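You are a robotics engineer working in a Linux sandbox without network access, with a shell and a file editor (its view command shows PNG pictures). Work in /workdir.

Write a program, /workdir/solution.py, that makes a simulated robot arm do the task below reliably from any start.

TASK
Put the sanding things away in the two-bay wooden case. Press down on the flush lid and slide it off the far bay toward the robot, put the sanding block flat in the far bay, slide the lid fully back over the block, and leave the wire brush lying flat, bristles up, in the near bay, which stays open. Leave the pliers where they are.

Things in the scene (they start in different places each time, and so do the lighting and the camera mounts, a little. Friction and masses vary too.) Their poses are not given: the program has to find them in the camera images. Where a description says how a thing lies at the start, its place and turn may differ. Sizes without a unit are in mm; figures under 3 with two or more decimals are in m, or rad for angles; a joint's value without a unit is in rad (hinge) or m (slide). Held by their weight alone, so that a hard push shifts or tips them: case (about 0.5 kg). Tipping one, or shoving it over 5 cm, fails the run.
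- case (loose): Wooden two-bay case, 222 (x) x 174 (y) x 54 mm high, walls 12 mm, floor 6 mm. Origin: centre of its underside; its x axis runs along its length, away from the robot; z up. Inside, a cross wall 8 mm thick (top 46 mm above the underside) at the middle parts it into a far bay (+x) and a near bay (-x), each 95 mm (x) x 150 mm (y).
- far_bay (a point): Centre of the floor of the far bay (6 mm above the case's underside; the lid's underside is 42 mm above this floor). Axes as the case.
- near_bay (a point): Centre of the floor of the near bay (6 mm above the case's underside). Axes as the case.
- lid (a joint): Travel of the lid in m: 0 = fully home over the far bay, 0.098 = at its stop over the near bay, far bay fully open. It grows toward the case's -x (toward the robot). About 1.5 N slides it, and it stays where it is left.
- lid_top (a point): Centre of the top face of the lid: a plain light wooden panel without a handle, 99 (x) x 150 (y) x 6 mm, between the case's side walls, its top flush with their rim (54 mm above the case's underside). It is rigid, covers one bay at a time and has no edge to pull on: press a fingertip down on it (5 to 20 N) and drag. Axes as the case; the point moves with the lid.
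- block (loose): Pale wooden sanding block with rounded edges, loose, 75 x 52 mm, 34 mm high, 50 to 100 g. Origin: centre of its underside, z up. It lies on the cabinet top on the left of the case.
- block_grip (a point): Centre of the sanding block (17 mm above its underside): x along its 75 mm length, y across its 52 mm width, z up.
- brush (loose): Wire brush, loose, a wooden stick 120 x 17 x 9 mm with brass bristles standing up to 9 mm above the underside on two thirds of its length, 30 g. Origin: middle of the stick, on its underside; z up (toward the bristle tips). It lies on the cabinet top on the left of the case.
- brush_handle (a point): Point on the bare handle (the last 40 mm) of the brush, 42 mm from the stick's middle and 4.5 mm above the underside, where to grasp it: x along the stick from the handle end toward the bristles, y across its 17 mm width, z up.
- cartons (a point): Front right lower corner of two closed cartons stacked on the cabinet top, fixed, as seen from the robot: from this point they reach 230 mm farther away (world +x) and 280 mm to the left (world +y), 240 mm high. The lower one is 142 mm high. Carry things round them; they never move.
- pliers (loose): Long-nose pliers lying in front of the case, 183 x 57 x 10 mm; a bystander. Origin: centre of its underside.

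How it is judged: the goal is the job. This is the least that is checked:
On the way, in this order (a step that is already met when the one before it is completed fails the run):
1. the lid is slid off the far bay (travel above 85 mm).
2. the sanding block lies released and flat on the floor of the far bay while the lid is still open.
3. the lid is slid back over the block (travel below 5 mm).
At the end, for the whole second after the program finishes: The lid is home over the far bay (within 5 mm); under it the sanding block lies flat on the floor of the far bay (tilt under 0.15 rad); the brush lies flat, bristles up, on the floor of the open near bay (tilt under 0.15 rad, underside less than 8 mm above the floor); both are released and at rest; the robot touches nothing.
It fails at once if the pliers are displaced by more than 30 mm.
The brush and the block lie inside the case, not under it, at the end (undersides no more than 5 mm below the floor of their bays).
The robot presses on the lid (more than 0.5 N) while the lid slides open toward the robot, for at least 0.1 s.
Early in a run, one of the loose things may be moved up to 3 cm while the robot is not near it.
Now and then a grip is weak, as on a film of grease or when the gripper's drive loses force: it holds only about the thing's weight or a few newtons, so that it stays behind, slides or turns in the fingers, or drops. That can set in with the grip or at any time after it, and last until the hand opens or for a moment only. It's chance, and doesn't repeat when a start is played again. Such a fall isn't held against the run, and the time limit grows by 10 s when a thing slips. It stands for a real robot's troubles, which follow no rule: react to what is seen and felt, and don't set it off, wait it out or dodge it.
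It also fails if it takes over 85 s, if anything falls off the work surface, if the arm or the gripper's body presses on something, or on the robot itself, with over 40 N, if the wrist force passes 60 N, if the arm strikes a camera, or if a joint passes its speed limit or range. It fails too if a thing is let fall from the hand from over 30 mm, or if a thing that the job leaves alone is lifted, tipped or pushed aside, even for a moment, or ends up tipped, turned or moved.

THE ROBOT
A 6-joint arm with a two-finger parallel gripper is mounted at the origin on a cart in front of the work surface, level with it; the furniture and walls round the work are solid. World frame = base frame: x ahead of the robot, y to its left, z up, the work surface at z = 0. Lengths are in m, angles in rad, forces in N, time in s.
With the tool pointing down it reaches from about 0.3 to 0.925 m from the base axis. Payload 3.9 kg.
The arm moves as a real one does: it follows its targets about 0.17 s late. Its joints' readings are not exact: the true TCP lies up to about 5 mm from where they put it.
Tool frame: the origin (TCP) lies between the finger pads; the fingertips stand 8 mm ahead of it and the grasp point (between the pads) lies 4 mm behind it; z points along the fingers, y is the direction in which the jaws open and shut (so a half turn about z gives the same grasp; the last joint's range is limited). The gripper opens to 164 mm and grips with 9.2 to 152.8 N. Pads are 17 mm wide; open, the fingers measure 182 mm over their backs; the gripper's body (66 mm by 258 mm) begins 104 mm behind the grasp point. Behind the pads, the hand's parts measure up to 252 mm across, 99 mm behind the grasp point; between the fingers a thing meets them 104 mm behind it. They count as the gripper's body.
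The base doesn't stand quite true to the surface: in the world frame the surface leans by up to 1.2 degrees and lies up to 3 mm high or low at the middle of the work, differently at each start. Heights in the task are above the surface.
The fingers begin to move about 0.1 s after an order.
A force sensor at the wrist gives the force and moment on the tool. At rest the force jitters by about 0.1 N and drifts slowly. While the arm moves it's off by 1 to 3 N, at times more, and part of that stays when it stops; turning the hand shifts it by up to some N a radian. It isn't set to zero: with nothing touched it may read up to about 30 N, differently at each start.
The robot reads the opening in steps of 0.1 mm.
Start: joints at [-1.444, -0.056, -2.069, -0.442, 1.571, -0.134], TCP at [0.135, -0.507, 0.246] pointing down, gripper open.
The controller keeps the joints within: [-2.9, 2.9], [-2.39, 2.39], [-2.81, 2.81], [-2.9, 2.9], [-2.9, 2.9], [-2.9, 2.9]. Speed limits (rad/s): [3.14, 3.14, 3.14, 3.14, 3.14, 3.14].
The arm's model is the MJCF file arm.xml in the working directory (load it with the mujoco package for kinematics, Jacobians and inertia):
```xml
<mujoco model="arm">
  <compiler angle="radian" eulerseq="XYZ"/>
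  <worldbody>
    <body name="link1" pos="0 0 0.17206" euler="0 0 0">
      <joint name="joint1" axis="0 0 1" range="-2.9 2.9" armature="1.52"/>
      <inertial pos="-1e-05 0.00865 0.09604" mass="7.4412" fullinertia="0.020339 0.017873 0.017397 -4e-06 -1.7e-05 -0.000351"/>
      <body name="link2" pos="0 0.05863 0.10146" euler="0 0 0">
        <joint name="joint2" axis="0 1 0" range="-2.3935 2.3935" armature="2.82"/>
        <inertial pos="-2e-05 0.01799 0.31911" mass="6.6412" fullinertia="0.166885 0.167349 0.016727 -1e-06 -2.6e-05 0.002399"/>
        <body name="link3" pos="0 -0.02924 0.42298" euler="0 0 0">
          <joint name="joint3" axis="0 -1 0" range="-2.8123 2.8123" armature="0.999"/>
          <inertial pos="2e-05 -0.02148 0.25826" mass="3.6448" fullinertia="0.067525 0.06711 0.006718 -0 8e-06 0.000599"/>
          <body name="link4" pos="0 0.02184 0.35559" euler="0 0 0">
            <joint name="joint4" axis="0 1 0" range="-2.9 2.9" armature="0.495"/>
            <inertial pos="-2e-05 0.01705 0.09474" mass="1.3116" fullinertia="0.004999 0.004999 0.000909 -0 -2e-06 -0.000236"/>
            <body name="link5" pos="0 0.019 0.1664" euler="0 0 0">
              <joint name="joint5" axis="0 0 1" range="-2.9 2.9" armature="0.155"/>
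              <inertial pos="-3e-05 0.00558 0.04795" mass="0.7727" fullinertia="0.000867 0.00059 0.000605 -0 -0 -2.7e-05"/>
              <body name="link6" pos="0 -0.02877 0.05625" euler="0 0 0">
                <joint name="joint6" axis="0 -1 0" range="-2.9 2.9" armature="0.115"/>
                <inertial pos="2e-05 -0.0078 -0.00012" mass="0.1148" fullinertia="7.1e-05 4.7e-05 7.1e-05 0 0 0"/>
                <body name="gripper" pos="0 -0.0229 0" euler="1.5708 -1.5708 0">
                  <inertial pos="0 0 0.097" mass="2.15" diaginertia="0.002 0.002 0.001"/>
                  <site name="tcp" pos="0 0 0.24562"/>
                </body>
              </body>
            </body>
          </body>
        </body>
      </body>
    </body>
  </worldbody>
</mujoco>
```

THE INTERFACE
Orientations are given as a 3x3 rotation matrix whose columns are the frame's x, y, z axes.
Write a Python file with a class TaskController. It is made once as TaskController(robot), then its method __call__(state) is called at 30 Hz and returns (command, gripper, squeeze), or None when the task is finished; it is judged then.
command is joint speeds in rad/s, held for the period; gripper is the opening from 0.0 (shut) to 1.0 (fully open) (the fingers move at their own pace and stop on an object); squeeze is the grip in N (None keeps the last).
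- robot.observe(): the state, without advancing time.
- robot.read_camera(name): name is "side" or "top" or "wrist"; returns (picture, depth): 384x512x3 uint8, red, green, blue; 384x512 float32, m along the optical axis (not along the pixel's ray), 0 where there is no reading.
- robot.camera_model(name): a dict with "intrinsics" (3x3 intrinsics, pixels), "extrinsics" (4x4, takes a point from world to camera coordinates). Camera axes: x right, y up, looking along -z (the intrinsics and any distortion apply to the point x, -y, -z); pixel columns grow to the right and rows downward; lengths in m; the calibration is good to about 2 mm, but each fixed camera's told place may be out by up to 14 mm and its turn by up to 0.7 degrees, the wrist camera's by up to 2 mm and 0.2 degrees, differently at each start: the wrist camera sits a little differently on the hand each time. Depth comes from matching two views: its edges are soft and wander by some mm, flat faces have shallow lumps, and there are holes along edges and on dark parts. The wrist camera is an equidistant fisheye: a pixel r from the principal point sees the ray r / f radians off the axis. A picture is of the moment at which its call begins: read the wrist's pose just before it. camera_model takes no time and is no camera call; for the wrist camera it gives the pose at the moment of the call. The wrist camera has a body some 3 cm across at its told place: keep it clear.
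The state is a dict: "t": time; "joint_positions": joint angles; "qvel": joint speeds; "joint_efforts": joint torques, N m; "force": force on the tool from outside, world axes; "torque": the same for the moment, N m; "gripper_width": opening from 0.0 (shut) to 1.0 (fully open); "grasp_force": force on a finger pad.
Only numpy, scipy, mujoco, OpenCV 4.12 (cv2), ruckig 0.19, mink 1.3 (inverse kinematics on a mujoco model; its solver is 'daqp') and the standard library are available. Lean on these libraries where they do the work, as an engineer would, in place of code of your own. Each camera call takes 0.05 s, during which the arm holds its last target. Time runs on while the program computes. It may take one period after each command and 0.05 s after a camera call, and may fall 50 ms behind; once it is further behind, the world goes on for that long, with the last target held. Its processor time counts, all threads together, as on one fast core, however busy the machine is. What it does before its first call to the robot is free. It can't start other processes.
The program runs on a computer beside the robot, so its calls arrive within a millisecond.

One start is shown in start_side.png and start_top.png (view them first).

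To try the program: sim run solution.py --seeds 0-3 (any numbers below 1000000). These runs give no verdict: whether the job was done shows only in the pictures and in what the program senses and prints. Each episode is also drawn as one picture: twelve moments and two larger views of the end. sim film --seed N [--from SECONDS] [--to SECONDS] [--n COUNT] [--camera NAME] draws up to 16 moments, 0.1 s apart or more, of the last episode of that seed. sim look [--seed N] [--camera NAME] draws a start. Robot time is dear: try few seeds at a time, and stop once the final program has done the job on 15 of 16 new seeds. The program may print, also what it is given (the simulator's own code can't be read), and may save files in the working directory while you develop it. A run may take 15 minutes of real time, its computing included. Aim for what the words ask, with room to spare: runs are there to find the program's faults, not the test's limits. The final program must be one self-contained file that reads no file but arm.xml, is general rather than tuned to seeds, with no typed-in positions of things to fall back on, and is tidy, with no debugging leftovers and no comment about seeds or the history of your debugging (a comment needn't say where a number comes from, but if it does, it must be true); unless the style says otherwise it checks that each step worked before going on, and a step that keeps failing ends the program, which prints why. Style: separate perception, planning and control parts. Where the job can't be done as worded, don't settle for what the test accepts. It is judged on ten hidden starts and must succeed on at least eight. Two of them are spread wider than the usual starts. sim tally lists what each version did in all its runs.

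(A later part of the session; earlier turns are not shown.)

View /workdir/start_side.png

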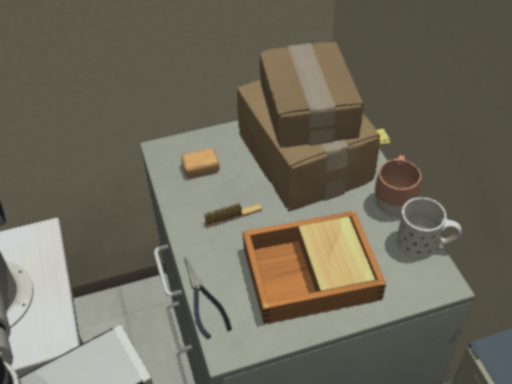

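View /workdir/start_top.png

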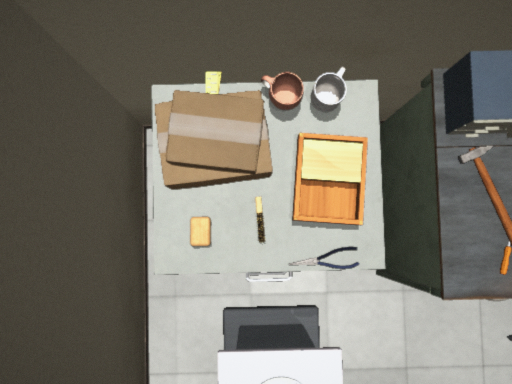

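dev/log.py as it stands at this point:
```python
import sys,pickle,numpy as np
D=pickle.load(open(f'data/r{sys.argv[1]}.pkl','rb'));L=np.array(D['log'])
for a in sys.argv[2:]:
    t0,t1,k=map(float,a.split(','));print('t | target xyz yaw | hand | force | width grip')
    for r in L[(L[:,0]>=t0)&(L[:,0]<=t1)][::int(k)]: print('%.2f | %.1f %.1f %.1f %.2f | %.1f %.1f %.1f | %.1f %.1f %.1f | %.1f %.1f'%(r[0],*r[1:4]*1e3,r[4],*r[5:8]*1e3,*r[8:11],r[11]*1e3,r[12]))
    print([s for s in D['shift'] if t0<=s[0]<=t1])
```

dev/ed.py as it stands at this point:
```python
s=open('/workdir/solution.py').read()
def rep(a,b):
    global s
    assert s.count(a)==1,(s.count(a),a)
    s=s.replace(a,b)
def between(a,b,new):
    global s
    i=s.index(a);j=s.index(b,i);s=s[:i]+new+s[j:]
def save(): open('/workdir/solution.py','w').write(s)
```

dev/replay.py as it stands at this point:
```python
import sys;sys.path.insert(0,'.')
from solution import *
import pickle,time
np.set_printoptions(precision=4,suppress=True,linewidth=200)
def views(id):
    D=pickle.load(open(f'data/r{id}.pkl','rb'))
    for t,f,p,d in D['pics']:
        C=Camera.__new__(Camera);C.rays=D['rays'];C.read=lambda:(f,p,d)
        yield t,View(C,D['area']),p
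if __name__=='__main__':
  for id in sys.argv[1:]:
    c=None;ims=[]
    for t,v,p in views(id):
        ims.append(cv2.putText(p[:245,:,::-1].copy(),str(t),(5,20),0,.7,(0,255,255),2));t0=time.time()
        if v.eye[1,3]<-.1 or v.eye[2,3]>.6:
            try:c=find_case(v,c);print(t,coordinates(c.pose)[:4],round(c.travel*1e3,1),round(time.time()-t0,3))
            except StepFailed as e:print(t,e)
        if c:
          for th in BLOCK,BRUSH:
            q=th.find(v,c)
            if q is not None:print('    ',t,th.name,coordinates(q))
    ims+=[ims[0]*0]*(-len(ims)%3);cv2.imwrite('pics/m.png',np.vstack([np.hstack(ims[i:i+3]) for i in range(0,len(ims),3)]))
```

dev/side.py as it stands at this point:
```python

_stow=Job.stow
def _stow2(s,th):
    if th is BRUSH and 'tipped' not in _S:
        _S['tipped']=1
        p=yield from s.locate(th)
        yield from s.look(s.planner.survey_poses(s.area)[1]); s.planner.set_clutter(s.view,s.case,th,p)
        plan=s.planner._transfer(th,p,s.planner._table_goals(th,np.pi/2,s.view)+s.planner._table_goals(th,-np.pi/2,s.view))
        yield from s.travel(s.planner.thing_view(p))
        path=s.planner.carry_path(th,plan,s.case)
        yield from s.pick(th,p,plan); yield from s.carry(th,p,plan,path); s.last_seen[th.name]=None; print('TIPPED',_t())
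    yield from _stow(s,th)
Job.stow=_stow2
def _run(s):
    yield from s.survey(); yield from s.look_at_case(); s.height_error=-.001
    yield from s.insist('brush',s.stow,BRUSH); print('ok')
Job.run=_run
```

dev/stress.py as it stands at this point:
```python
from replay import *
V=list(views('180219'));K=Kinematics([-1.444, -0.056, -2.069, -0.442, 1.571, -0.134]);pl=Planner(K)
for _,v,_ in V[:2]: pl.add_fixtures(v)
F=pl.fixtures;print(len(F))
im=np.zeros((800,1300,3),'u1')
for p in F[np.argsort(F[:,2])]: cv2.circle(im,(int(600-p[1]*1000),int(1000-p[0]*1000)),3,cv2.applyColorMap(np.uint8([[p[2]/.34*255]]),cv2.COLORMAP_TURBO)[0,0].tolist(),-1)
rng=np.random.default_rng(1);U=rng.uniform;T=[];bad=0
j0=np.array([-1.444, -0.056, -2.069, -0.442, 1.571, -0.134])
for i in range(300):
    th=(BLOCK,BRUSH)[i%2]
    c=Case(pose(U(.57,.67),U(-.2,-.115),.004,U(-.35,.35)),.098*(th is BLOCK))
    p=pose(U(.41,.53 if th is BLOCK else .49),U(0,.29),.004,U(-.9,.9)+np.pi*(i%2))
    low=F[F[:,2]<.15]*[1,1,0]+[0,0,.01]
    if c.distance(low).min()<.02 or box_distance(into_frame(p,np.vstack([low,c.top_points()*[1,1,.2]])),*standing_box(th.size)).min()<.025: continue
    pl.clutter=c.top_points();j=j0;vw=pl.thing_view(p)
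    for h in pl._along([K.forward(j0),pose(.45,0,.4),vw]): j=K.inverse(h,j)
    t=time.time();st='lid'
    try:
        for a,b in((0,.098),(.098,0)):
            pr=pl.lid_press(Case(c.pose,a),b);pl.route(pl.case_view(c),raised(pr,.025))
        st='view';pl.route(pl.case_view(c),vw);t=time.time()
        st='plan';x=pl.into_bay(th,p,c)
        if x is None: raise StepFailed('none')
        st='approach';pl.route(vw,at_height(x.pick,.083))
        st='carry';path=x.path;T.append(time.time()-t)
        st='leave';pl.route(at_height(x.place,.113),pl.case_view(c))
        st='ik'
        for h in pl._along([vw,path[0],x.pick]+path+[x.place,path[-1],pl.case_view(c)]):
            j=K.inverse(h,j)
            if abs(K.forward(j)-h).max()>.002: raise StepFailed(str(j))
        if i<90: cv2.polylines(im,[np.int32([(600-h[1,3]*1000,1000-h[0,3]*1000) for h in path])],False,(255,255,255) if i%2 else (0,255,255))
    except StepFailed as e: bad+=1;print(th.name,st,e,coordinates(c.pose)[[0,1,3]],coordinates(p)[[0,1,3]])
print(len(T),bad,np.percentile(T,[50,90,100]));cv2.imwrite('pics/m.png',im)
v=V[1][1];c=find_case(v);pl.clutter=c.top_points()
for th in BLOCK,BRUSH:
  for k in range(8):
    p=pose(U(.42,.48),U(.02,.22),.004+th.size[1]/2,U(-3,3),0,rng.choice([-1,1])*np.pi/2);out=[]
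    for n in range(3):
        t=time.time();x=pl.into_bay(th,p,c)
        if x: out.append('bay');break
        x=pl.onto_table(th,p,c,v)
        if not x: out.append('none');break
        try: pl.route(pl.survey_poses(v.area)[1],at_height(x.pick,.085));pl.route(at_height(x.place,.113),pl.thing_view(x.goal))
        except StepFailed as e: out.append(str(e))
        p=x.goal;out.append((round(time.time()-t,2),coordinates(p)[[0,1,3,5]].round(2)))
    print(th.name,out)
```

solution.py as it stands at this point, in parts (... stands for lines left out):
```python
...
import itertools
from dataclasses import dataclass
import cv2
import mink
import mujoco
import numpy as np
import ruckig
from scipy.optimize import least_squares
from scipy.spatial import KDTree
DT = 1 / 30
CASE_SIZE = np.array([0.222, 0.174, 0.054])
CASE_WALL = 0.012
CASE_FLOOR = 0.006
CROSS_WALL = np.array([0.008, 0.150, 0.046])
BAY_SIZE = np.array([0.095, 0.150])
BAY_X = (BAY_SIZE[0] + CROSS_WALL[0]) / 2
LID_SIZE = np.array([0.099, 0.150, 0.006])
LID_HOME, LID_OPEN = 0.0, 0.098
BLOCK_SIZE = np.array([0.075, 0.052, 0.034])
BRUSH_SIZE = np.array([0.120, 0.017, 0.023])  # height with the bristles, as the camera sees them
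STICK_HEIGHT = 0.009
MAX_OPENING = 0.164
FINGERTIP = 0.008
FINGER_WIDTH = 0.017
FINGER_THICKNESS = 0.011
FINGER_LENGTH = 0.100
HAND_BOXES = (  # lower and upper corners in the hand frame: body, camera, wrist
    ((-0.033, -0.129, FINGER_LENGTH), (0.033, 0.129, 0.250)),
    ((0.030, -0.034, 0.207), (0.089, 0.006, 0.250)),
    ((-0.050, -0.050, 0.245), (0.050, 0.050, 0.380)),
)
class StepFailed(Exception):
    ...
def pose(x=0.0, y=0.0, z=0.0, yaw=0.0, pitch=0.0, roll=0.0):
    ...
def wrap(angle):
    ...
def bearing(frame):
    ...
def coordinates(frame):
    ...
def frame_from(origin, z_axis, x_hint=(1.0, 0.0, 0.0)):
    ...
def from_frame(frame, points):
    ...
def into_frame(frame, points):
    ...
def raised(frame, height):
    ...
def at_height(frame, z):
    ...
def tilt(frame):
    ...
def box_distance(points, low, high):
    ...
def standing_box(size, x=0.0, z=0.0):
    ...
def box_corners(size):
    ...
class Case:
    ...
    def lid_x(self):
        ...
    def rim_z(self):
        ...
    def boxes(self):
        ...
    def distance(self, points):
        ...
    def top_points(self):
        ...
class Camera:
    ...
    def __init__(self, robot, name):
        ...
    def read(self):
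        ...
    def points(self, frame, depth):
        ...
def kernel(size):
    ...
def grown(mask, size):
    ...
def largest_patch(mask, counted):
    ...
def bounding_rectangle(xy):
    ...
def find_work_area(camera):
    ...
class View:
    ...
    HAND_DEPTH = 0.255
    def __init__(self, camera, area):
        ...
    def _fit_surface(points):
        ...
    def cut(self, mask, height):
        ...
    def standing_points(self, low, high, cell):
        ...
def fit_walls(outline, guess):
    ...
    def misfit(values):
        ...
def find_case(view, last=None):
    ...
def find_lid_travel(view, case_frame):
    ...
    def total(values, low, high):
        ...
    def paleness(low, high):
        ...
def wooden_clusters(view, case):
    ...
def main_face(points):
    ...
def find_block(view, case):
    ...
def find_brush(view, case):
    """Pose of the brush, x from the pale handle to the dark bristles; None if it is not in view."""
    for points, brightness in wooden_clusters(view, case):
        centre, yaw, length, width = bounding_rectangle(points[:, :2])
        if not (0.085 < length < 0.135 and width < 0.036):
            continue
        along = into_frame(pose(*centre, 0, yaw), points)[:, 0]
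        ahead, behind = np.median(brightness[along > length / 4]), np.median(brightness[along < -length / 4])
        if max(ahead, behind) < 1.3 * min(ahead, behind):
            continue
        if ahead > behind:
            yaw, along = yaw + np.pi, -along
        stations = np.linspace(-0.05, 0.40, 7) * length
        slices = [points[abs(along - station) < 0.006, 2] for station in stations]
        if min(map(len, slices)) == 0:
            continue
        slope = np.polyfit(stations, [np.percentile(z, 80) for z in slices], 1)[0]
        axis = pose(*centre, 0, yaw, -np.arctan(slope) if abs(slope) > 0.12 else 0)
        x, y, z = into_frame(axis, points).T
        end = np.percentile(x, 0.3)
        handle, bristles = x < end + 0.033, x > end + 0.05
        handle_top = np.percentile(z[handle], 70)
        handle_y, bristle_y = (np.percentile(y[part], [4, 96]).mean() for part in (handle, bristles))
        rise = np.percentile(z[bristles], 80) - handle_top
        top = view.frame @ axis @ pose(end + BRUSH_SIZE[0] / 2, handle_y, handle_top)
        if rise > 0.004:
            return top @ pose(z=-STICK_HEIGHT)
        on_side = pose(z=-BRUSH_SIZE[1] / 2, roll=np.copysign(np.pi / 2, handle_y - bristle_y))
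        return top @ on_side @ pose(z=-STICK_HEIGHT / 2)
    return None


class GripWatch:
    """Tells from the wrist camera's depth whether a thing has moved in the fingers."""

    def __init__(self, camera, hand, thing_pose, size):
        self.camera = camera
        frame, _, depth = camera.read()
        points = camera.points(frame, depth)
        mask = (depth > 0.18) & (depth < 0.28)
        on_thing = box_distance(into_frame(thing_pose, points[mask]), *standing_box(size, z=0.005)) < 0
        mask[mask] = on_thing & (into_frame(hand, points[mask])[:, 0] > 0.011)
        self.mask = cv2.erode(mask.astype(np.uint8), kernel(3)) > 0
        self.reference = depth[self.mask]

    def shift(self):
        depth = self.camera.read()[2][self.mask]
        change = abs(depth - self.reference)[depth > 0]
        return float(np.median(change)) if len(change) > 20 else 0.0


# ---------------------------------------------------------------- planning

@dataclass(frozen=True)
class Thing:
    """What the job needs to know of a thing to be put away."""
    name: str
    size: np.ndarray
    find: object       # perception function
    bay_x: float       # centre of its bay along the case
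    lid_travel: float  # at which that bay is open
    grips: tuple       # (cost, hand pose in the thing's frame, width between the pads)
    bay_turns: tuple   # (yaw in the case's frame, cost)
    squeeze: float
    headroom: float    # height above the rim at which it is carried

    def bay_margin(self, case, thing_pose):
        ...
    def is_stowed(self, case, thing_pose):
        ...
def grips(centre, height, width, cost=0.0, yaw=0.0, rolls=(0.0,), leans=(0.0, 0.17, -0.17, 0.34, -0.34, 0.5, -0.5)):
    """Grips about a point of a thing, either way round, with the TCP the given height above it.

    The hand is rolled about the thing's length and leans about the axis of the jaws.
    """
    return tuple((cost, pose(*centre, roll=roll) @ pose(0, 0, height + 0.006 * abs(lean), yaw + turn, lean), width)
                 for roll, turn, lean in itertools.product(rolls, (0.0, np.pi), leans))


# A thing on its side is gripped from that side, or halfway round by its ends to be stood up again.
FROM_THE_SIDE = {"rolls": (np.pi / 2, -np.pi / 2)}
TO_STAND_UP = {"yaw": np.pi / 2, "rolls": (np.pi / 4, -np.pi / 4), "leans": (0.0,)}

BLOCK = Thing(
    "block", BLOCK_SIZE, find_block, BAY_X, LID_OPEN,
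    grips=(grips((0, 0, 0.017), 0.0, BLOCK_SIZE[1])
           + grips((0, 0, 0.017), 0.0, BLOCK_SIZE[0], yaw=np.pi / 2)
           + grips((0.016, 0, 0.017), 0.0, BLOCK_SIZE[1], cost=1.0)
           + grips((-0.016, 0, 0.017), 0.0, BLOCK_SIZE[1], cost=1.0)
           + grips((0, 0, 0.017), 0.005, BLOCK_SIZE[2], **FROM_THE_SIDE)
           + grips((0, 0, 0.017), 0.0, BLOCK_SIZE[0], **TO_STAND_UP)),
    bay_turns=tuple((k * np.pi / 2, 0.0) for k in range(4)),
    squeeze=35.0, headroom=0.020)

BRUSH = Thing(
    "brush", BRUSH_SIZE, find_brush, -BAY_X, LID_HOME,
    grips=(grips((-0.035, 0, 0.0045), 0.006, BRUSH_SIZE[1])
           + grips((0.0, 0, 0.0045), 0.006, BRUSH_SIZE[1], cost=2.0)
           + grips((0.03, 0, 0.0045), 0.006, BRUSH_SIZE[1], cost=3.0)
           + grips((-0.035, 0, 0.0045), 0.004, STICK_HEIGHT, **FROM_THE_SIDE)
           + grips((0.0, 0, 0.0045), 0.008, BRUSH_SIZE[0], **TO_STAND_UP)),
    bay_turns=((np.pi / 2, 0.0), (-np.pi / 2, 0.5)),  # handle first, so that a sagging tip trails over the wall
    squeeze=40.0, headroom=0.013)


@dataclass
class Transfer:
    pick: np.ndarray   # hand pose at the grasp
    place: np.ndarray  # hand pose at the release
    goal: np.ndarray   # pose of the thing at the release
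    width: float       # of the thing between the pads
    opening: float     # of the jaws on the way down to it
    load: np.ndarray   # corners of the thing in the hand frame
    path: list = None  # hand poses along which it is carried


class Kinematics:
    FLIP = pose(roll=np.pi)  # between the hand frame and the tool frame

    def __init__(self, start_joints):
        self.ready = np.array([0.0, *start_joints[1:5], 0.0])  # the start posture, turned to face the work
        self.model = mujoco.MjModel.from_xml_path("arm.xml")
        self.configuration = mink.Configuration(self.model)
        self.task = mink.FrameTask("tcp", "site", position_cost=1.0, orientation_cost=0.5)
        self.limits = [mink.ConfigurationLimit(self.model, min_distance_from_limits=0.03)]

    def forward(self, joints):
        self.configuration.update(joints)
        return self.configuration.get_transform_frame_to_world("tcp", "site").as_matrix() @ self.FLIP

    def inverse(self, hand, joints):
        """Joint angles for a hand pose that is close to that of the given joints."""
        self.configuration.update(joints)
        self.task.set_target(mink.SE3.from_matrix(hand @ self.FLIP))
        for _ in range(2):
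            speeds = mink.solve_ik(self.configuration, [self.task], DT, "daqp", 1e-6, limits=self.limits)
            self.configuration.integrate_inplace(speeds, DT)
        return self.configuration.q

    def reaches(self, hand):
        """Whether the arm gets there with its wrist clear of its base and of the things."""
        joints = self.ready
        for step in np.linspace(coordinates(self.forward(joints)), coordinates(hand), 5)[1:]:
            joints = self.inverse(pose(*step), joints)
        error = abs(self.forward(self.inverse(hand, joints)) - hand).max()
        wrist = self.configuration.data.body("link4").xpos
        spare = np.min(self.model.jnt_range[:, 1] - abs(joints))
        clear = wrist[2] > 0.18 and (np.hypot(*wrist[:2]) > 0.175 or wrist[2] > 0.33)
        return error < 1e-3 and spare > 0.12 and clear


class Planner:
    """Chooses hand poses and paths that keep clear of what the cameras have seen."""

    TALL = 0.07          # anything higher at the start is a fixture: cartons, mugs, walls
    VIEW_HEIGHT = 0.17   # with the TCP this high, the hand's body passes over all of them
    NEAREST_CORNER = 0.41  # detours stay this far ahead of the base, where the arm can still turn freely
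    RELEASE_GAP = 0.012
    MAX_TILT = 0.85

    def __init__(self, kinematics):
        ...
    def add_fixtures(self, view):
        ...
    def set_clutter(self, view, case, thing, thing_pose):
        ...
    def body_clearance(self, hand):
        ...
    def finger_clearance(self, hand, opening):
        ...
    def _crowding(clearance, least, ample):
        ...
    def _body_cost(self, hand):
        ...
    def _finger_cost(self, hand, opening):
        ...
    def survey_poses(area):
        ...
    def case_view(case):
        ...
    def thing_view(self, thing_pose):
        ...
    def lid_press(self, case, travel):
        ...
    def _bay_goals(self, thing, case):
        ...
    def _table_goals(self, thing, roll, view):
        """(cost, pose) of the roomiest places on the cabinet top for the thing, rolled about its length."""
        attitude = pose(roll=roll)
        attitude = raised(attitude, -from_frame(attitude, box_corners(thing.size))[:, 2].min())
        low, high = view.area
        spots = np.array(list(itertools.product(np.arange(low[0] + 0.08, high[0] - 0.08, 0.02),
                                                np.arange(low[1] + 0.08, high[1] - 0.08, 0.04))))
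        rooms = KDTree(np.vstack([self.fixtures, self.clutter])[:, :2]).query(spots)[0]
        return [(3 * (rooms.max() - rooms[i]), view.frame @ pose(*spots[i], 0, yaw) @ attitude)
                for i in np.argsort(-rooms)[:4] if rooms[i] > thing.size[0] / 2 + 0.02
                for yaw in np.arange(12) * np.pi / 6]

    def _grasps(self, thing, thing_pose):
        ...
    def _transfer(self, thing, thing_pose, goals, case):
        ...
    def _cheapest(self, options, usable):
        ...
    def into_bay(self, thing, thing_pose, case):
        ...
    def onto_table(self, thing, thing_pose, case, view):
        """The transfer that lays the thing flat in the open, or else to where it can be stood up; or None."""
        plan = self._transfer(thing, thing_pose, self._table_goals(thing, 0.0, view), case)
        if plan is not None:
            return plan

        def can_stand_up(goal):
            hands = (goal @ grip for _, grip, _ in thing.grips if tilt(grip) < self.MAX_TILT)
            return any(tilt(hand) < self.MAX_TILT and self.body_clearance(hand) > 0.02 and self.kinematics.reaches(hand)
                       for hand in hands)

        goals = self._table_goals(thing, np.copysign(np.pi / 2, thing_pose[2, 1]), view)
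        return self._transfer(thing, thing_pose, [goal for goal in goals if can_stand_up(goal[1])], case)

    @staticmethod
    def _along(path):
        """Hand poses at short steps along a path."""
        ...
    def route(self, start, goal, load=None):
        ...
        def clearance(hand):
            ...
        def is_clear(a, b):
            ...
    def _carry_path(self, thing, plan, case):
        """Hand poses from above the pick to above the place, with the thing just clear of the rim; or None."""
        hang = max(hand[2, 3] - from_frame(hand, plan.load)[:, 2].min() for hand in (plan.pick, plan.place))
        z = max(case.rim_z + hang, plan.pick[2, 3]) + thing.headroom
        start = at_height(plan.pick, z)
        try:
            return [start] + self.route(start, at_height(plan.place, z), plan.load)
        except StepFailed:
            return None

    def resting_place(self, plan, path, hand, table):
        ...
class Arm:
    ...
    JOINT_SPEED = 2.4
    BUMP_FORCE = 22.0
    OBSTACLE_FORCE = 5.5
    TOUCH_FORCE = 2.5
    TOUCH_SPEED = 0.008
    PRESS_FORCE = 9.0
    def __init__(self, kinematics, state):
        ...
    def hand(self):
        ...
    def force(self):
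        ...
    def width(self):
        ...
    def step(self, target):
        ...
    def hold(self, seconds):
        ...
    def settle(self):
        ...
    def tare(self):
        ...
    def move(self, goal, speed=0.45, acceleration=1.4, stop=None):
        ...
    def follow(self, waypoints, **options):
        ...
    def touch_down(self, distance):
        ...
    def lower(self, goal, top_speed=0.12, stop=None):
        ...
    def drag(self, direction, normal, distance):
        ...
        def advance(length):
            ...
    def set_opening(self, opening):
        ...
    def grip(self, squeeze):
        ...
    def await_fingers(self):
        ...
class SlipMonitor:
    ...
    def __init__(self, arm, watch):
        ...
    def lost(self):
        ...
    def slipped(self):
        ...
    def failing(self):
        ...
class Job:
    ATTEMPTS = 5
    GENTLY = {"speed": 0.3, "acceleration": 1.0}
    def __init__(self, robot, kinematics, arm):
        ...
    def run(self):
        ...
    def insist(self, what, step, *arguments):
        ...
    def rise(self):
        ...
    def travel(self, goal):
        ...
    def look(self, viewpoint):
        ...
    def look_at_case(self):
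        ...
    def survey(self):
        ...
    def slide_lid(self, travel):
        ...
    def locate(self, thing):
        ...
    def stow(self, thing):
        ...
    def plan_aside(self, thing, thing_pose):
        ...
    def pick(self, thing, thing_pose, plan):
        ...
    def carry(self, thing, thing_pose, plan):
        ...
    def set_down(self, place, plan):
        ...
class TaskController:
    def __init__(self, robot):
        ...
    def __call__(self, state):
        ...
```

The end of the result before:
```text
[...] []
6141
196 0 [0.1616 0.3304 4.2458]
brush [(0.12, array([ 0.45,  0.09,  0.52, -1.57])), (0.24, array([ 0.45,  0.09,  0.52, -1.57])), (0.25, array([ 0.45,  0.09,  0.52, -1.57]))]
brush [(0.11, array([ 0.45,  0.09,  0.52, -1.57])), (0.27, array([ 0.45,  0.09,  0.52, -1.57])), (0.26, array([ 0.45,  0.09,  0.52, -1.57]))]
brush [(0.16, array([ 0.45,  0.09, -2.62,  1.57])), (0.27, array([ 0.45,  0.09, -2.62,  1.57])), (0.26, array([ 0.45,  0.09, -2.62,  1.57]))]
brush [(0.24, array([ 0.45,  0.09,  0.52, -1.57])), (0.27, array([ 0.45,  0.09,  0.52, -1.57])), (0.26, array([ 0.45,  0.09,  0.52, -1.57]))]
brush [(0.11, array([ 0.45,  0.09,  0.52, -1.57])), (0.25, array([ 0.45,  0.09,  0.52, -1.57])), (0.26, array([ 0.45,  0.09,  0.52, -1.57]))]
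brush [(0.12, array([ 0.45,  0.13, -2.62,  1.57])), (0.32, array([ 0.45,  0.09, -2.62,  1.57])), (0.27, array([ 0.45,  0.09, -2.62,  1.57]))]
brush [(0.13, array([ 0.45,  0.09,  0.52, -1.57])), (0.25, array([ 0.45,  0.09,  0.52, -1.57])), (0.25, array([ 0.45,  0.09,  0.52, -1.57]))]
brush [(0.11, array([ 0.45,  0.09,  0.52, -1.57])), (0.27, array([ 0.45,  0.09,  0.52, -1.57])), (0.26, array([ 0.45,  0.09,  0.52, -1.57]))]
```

```bash
cd /workdir; python dev/log.py 243104 19.1,19.6,3; cd dev; python - <<'E'
from ed import *
rep('''    headroom: float    # height above the rim at which it is carried
''','')
rep('squeeze=35.0, headroom=0.020)','squeeze=30.0)')
rep('squeeze=40.0, headroom=0.013)','squeeze=40.0)')
rep('+ thing.headroom','+ self.HEADROOM')
rep('''    RELEASE_GAP = 0.012
''','''    HEADROOM = 0.013       # things are carried this high above the rim, so that a fall is short
    RELEASE_GAP = 0.012
''')
rep('TALL = 0.07          #','TALL = 0.07            #')
rep('VIEW_HEIGHT = 0.17   #','VIEW_HEIGHT = 0.17     #')
rep('''for yaw in np.arange(12) * np.pi / 6]''','''for yaw in np.arange(24) * np.pi / 12]''')
save()
E
cd ..; sed -i 's/range(300)/range(int(sys.argv[1]))/' dev/stress.py; OMP_NUM_THREADS=1 python dev/stress.py 4
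python - <<'E'
from solution import *
K=Kinematics([-1.444, -0.056, -2.069, -0.442, 1.571, -0.134])
for x in (.43,.45,.48,.51):
  for l in(.785,-.785): print(x,l,''.join('#' if K.reaches(pose(x,.09,.012,y,l)) else '.' for y in np.arange(-12,12)*np.pi/12))
E
```

```text
t | target xyz yaw | hand | force | width grip
19.12 | 555.9 -105.4 93.1 0.06 | 552.9 -103.1 93.4 | 1.4 0.1 -0.2 | 54.9 0.0
19.22 | 555.9 -105.4 93.1 0.06 | 555.1 -104.5 93.4 | 1.2 0.8 -0.2 | 49.9 0.2
19.32 | 555.9 -105.4 93.1 0.06 | 556.8 -105.2 94.3 | -2.3 0.7 18.9 | 41.2 30.3
19.42 | 555.9 -105.4 93.1 0.06 | 560.2 -105.3 97.0 | 0.5 2.8 27.6 | 25.2 14.1
19.52 | 555.9 -105.4 93.1 0.06 | 560.6 -105.3 97.3 | -0.5 7.2 31.9 | 7.4 16.1
[]
6141
2 0 [0.1256 0.1536 0.1606]
block [(0.23, array([ 0.45,  0.09, -0.  ,  1.58])), (0.06, array([0.45, 0.09, 0.52, 0.  ])), (0.31, array([0.45, 0.09, 0.52, 0.  ]))]
block [(0.23, array([ 0.45,  0.09,  0.26, -1.56])), (0.16, array([ 0.45,  0.09, -0.  ,  0.01])), (0.26, array([ 0.45,  0.09, -0.  ,  0.01]))]
block [(0.22, array([ 0.45,  0.13,  0.79, -1.57])), (0.35, array([ 0.45,  0.13,  0.79, -1.57])), (0.36, array([ 0.45,  0.13,  0.79, -1.57]))]
block [(0.14, array([0.45, 0.09, 0.52, 0.  ])), (0.32, array([0.45, 0.09, 0.52, 0.  ])), (0.32, array([0.45, 0.09, 0.52, 0.  ]))]
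block [(0.25, array([ 0.45,  0.09, -0.  ,  1.58])), (0.07, array([0.45, 0.09, 0.52, 0.  ])), (0.34, array([0.45, 0.09, 0.52, 0.  ]))]
block ['none']
block [(0.27, array([ 0.45,  0.13,  0.79, -1.57])), (0.35, array([ 0.45,  0.13,  0.79, -1.57])), (0.39, array([ 0.45,  0.13,  0.79, -1.57]))]
block ['none']
brush [(0.51, array([ 0.45,  0.09,  0.52, -1.57])), (0.48, array([ 0.45,  0.09,  0.52, -1.57])), (0.45, array([ 0.45,  0.09,  0.52, -1.57]))]
brush ['none']
brush [(0.52, array([ 0.45,  0.09, -2.88,  1.56])), (0.45, array([ 0.45,  0.09, -2.88,  1.56])), (0.47, array([ 0.45,  0.09, -2.88,  1.56]))]
brush ['none']
brush [(0.63, array([ 0.45,  0.09, -2.88,  1.56])), (0.41, array([ 0.45,  0.09, -2.88,  1.56])), (0.42, array([ 0.45,  0.09, -2.88,  1.56]))]
brush [(0.3, array([ 0.45,  0.09, -2.88,  1.56])), (0.42, array([ 0.45,  0.09, -2.88,  1.56])), (0.44, array([ 0.45,  0.09, -2.88,  1.56]))]
brush [(0.22, array([ 0.45,  0.13,  0.79, -1.57])), (0.35, array([ 0.45,  0.13,  0.79, -1.57])), (0.35, array([ 0.45,  0.13,  0.79, -1.57]))]
brush ['none']
0.43 0.785 ......###############...
0.43 -0.785 ...######.........####..
0.45 0.785 ......###############...
0.45 -0.785 ...######........#####..
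0.48 0.785 .....################...
0.48 -0.785 ...######........#####..
0.51 0.785 .....################...
0.51 -0.785 ...######.......######..
```

```bash
cd /workdir/dev; python - <<'E'
from ed import *
rep('''        plan = self._transfer(thing, thing_pose, self._table_goals(thing, 0.0, view), case)
        if plan is not None:
''','''        side = np.sign(thing_pose[2, 1]) if tilt(thing_pose) > 1.0 else 0.0
        plan = self._transfer(thing, thing_pose, self._table_goals(thing, side * self.SELF_RIGHTING, view), case)
        if plan is not None or not side:
''')
rep('np.copysign(np.pi / 2, thing_pose[2, 1]), view)','side * np.pi / 2, view)')
rep('''    MAX_TILT = 0.85
''','''    SELF_RIGHTING = 0.45   # a thing set on its edge at this angle tips flat by itself
    MAX_TILT = 0.85
''')
save()
E
cd ..; sed -i 's/p=x.goal;out/p=x.goal if tilt(x.goal)>1 else pose(*x.goal[:2,3],.004,coordinates(x.goal)[3]);out/; s/^for th in BLOCK,BRUSH:/for th in BLOCK,BRUSH:\n  c.travel=th.lid_travel;pl.clutter=c.top_points()/' dev/stress.py; OMP_NUM_THREADS=1 python dev/stress.py 4
python - <<'E'
s=open('dev/side.py').read()
i=s.index("        p=yield from s.locate");j=s.index("    yield from _stow(s,th)")
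s=s[:i]+'''        p=yield from s.locate(th); s.planner.set_clutter(s.view,s.case,th,p)
        F=s.view.frame; g=F@pose(.42,.14,0,np.pi+.35)
        plan=s.planner._transfer(th,p,[(0,g)],s.case)
        yield from s.pick(th,p,plan); yield from s.carry(th,p,plan); s.last_seen[th.name]=g
        p=yield from s.locate(th); s.planner.set_clutter(s.view,s.case,th,p)
        plan=s.planner._transfer(th,p,s.planner._table_goals(th,1.5,s.view)+s.planner._table_goals(th,-1.5,s.view),s.case)
        yield from s.pick(th,p,plan); yield from s.carry(th,p,plan); s.last_seen[th.name]=None; print('TIPPED',_t())
'''+s[j:]
s=s[:s.index('def _run')]
open('dev/side.py','w').write(s)
E
cat > dev/chk.py <<'E'
from replay import *
V=list(views('759042'));K=Kinematics([-1.444, -0.056, -2.069, -0.442, 1.571, -0.134]);pl=Planner(K)
for _,v,_ in V[:2]: pl.add_fixtures(v)
c=find_case(v);pl.clutter=c.top_points()
for x,y,a in itertools.product((.42,.44),(.08,.14),(0,.35)):
  p=v.frame@pose(x,y,0,np.pi+a);r=pl._transfer(BRUSH,p,pl._table_goals(BRUSH,1.5,v)+pl._table_goals(BRUSH,-1.5,v),c);print(x,y,a,r and coordinates(r.goal))
E
python dev/chk.py
```

```text
6141
2 0 [0.1232 0.1527 0.1601]
block [(0.23, array([ 0.45,  0.09, -0.  ,  1.58])), (0.09, array([0.45, 0.13, 0.79, 0.  ])), 'bay']
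block [(0.21, array([ 0.45,  0.09,  0.26, -1.56])), (0.11, array([0.45, 0.17, 1.31, 0.  ])), 'bay']
block [(0.22, array([ 0.45,  0.13,  0.79, -1.57])), (0.35, array([ 0.45,  0.13,  0.79, -1.57])), (0.35, array([ 0.45,  0.13,  0.79, -1.57]))]
block [(0.1, array([0.45, 0.13, 0.79, 0.  ])), 'bay']
block [(0.21, array([ 0.45,  0.09, -0.  ,  1.58])), (0.08, array([0.45, 0.13, 0.79, 0.  ])), 'bay']
block ['none']
block [(0.22, array([ 0.45,  0.13,  0.79, -1.57])), (0.36, array([ 0.45,  0.13,  0.79, -1.57])), (0.32, array([ 0.45,  0.13,  0.79, -1.57]))]
block ['none']
brush [(0.47, array([ 0.45,  0.09,  0.52, -1.57])), (0.11, array([ 0.45,  0.21, -0.52,  0.  ])), 'bay']
brush ['none']
brush [(0.11, array([0.45, 0.21, 2.62, 0.  ])), 'bay']
brush ['none']
brush [(0.58, array([ 0.45,  0.09, -2.88,  1.56])), (0.09, array([0.45, 0.21, 2.62, 0.  ])), 'bay']
brush [(0.31, array([ 0.45,  0.09, -2.88,  1.56])), (0.09, array([0.45, 0.21, 2.62, 0.  ])), 'bay']
brush [(0.22, array([ 0.45,  0.13,  0.79, -1.57])), 'there is no clear way for the hand', (0.27, array([ 0.45,  0.21, -0.52,  0.  ])), 'bay']
brush ['none']
0.42 0.08 0 [ 0.4365  0.0876  0.0101  3.1415  0.0073 -1.5153]
0.42 0.08 0.35 [ 0.4365  0.0876  0.0101  3.1415  0.0073 -1.5153]
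0.42 0.14 0 [ 0.4365  0.0876  0.0101  3.1415  0.0073 -1.5153]
0.42 0.14 0.35 [ 0.4365  0.0876  0.0101  3.1415  0.0073 -1.5153]
0.44 0.08 0 [ 0.4365  0.0876  0.0101 -2.8799  0.011   1.4871]
0.44 0.08 0.35 [ 0.4365  0.0876  0.0101  3.1415  0.0073 -1.5153]
0.44 0.14 0 [ 0.4365  0.0876  0.0101 -2.8799  0.011   1.4871]
0.44 0.14 0.35 [ 0.4365  0.0876  0.0101  3.1415  0.0073 -1.5153]
```

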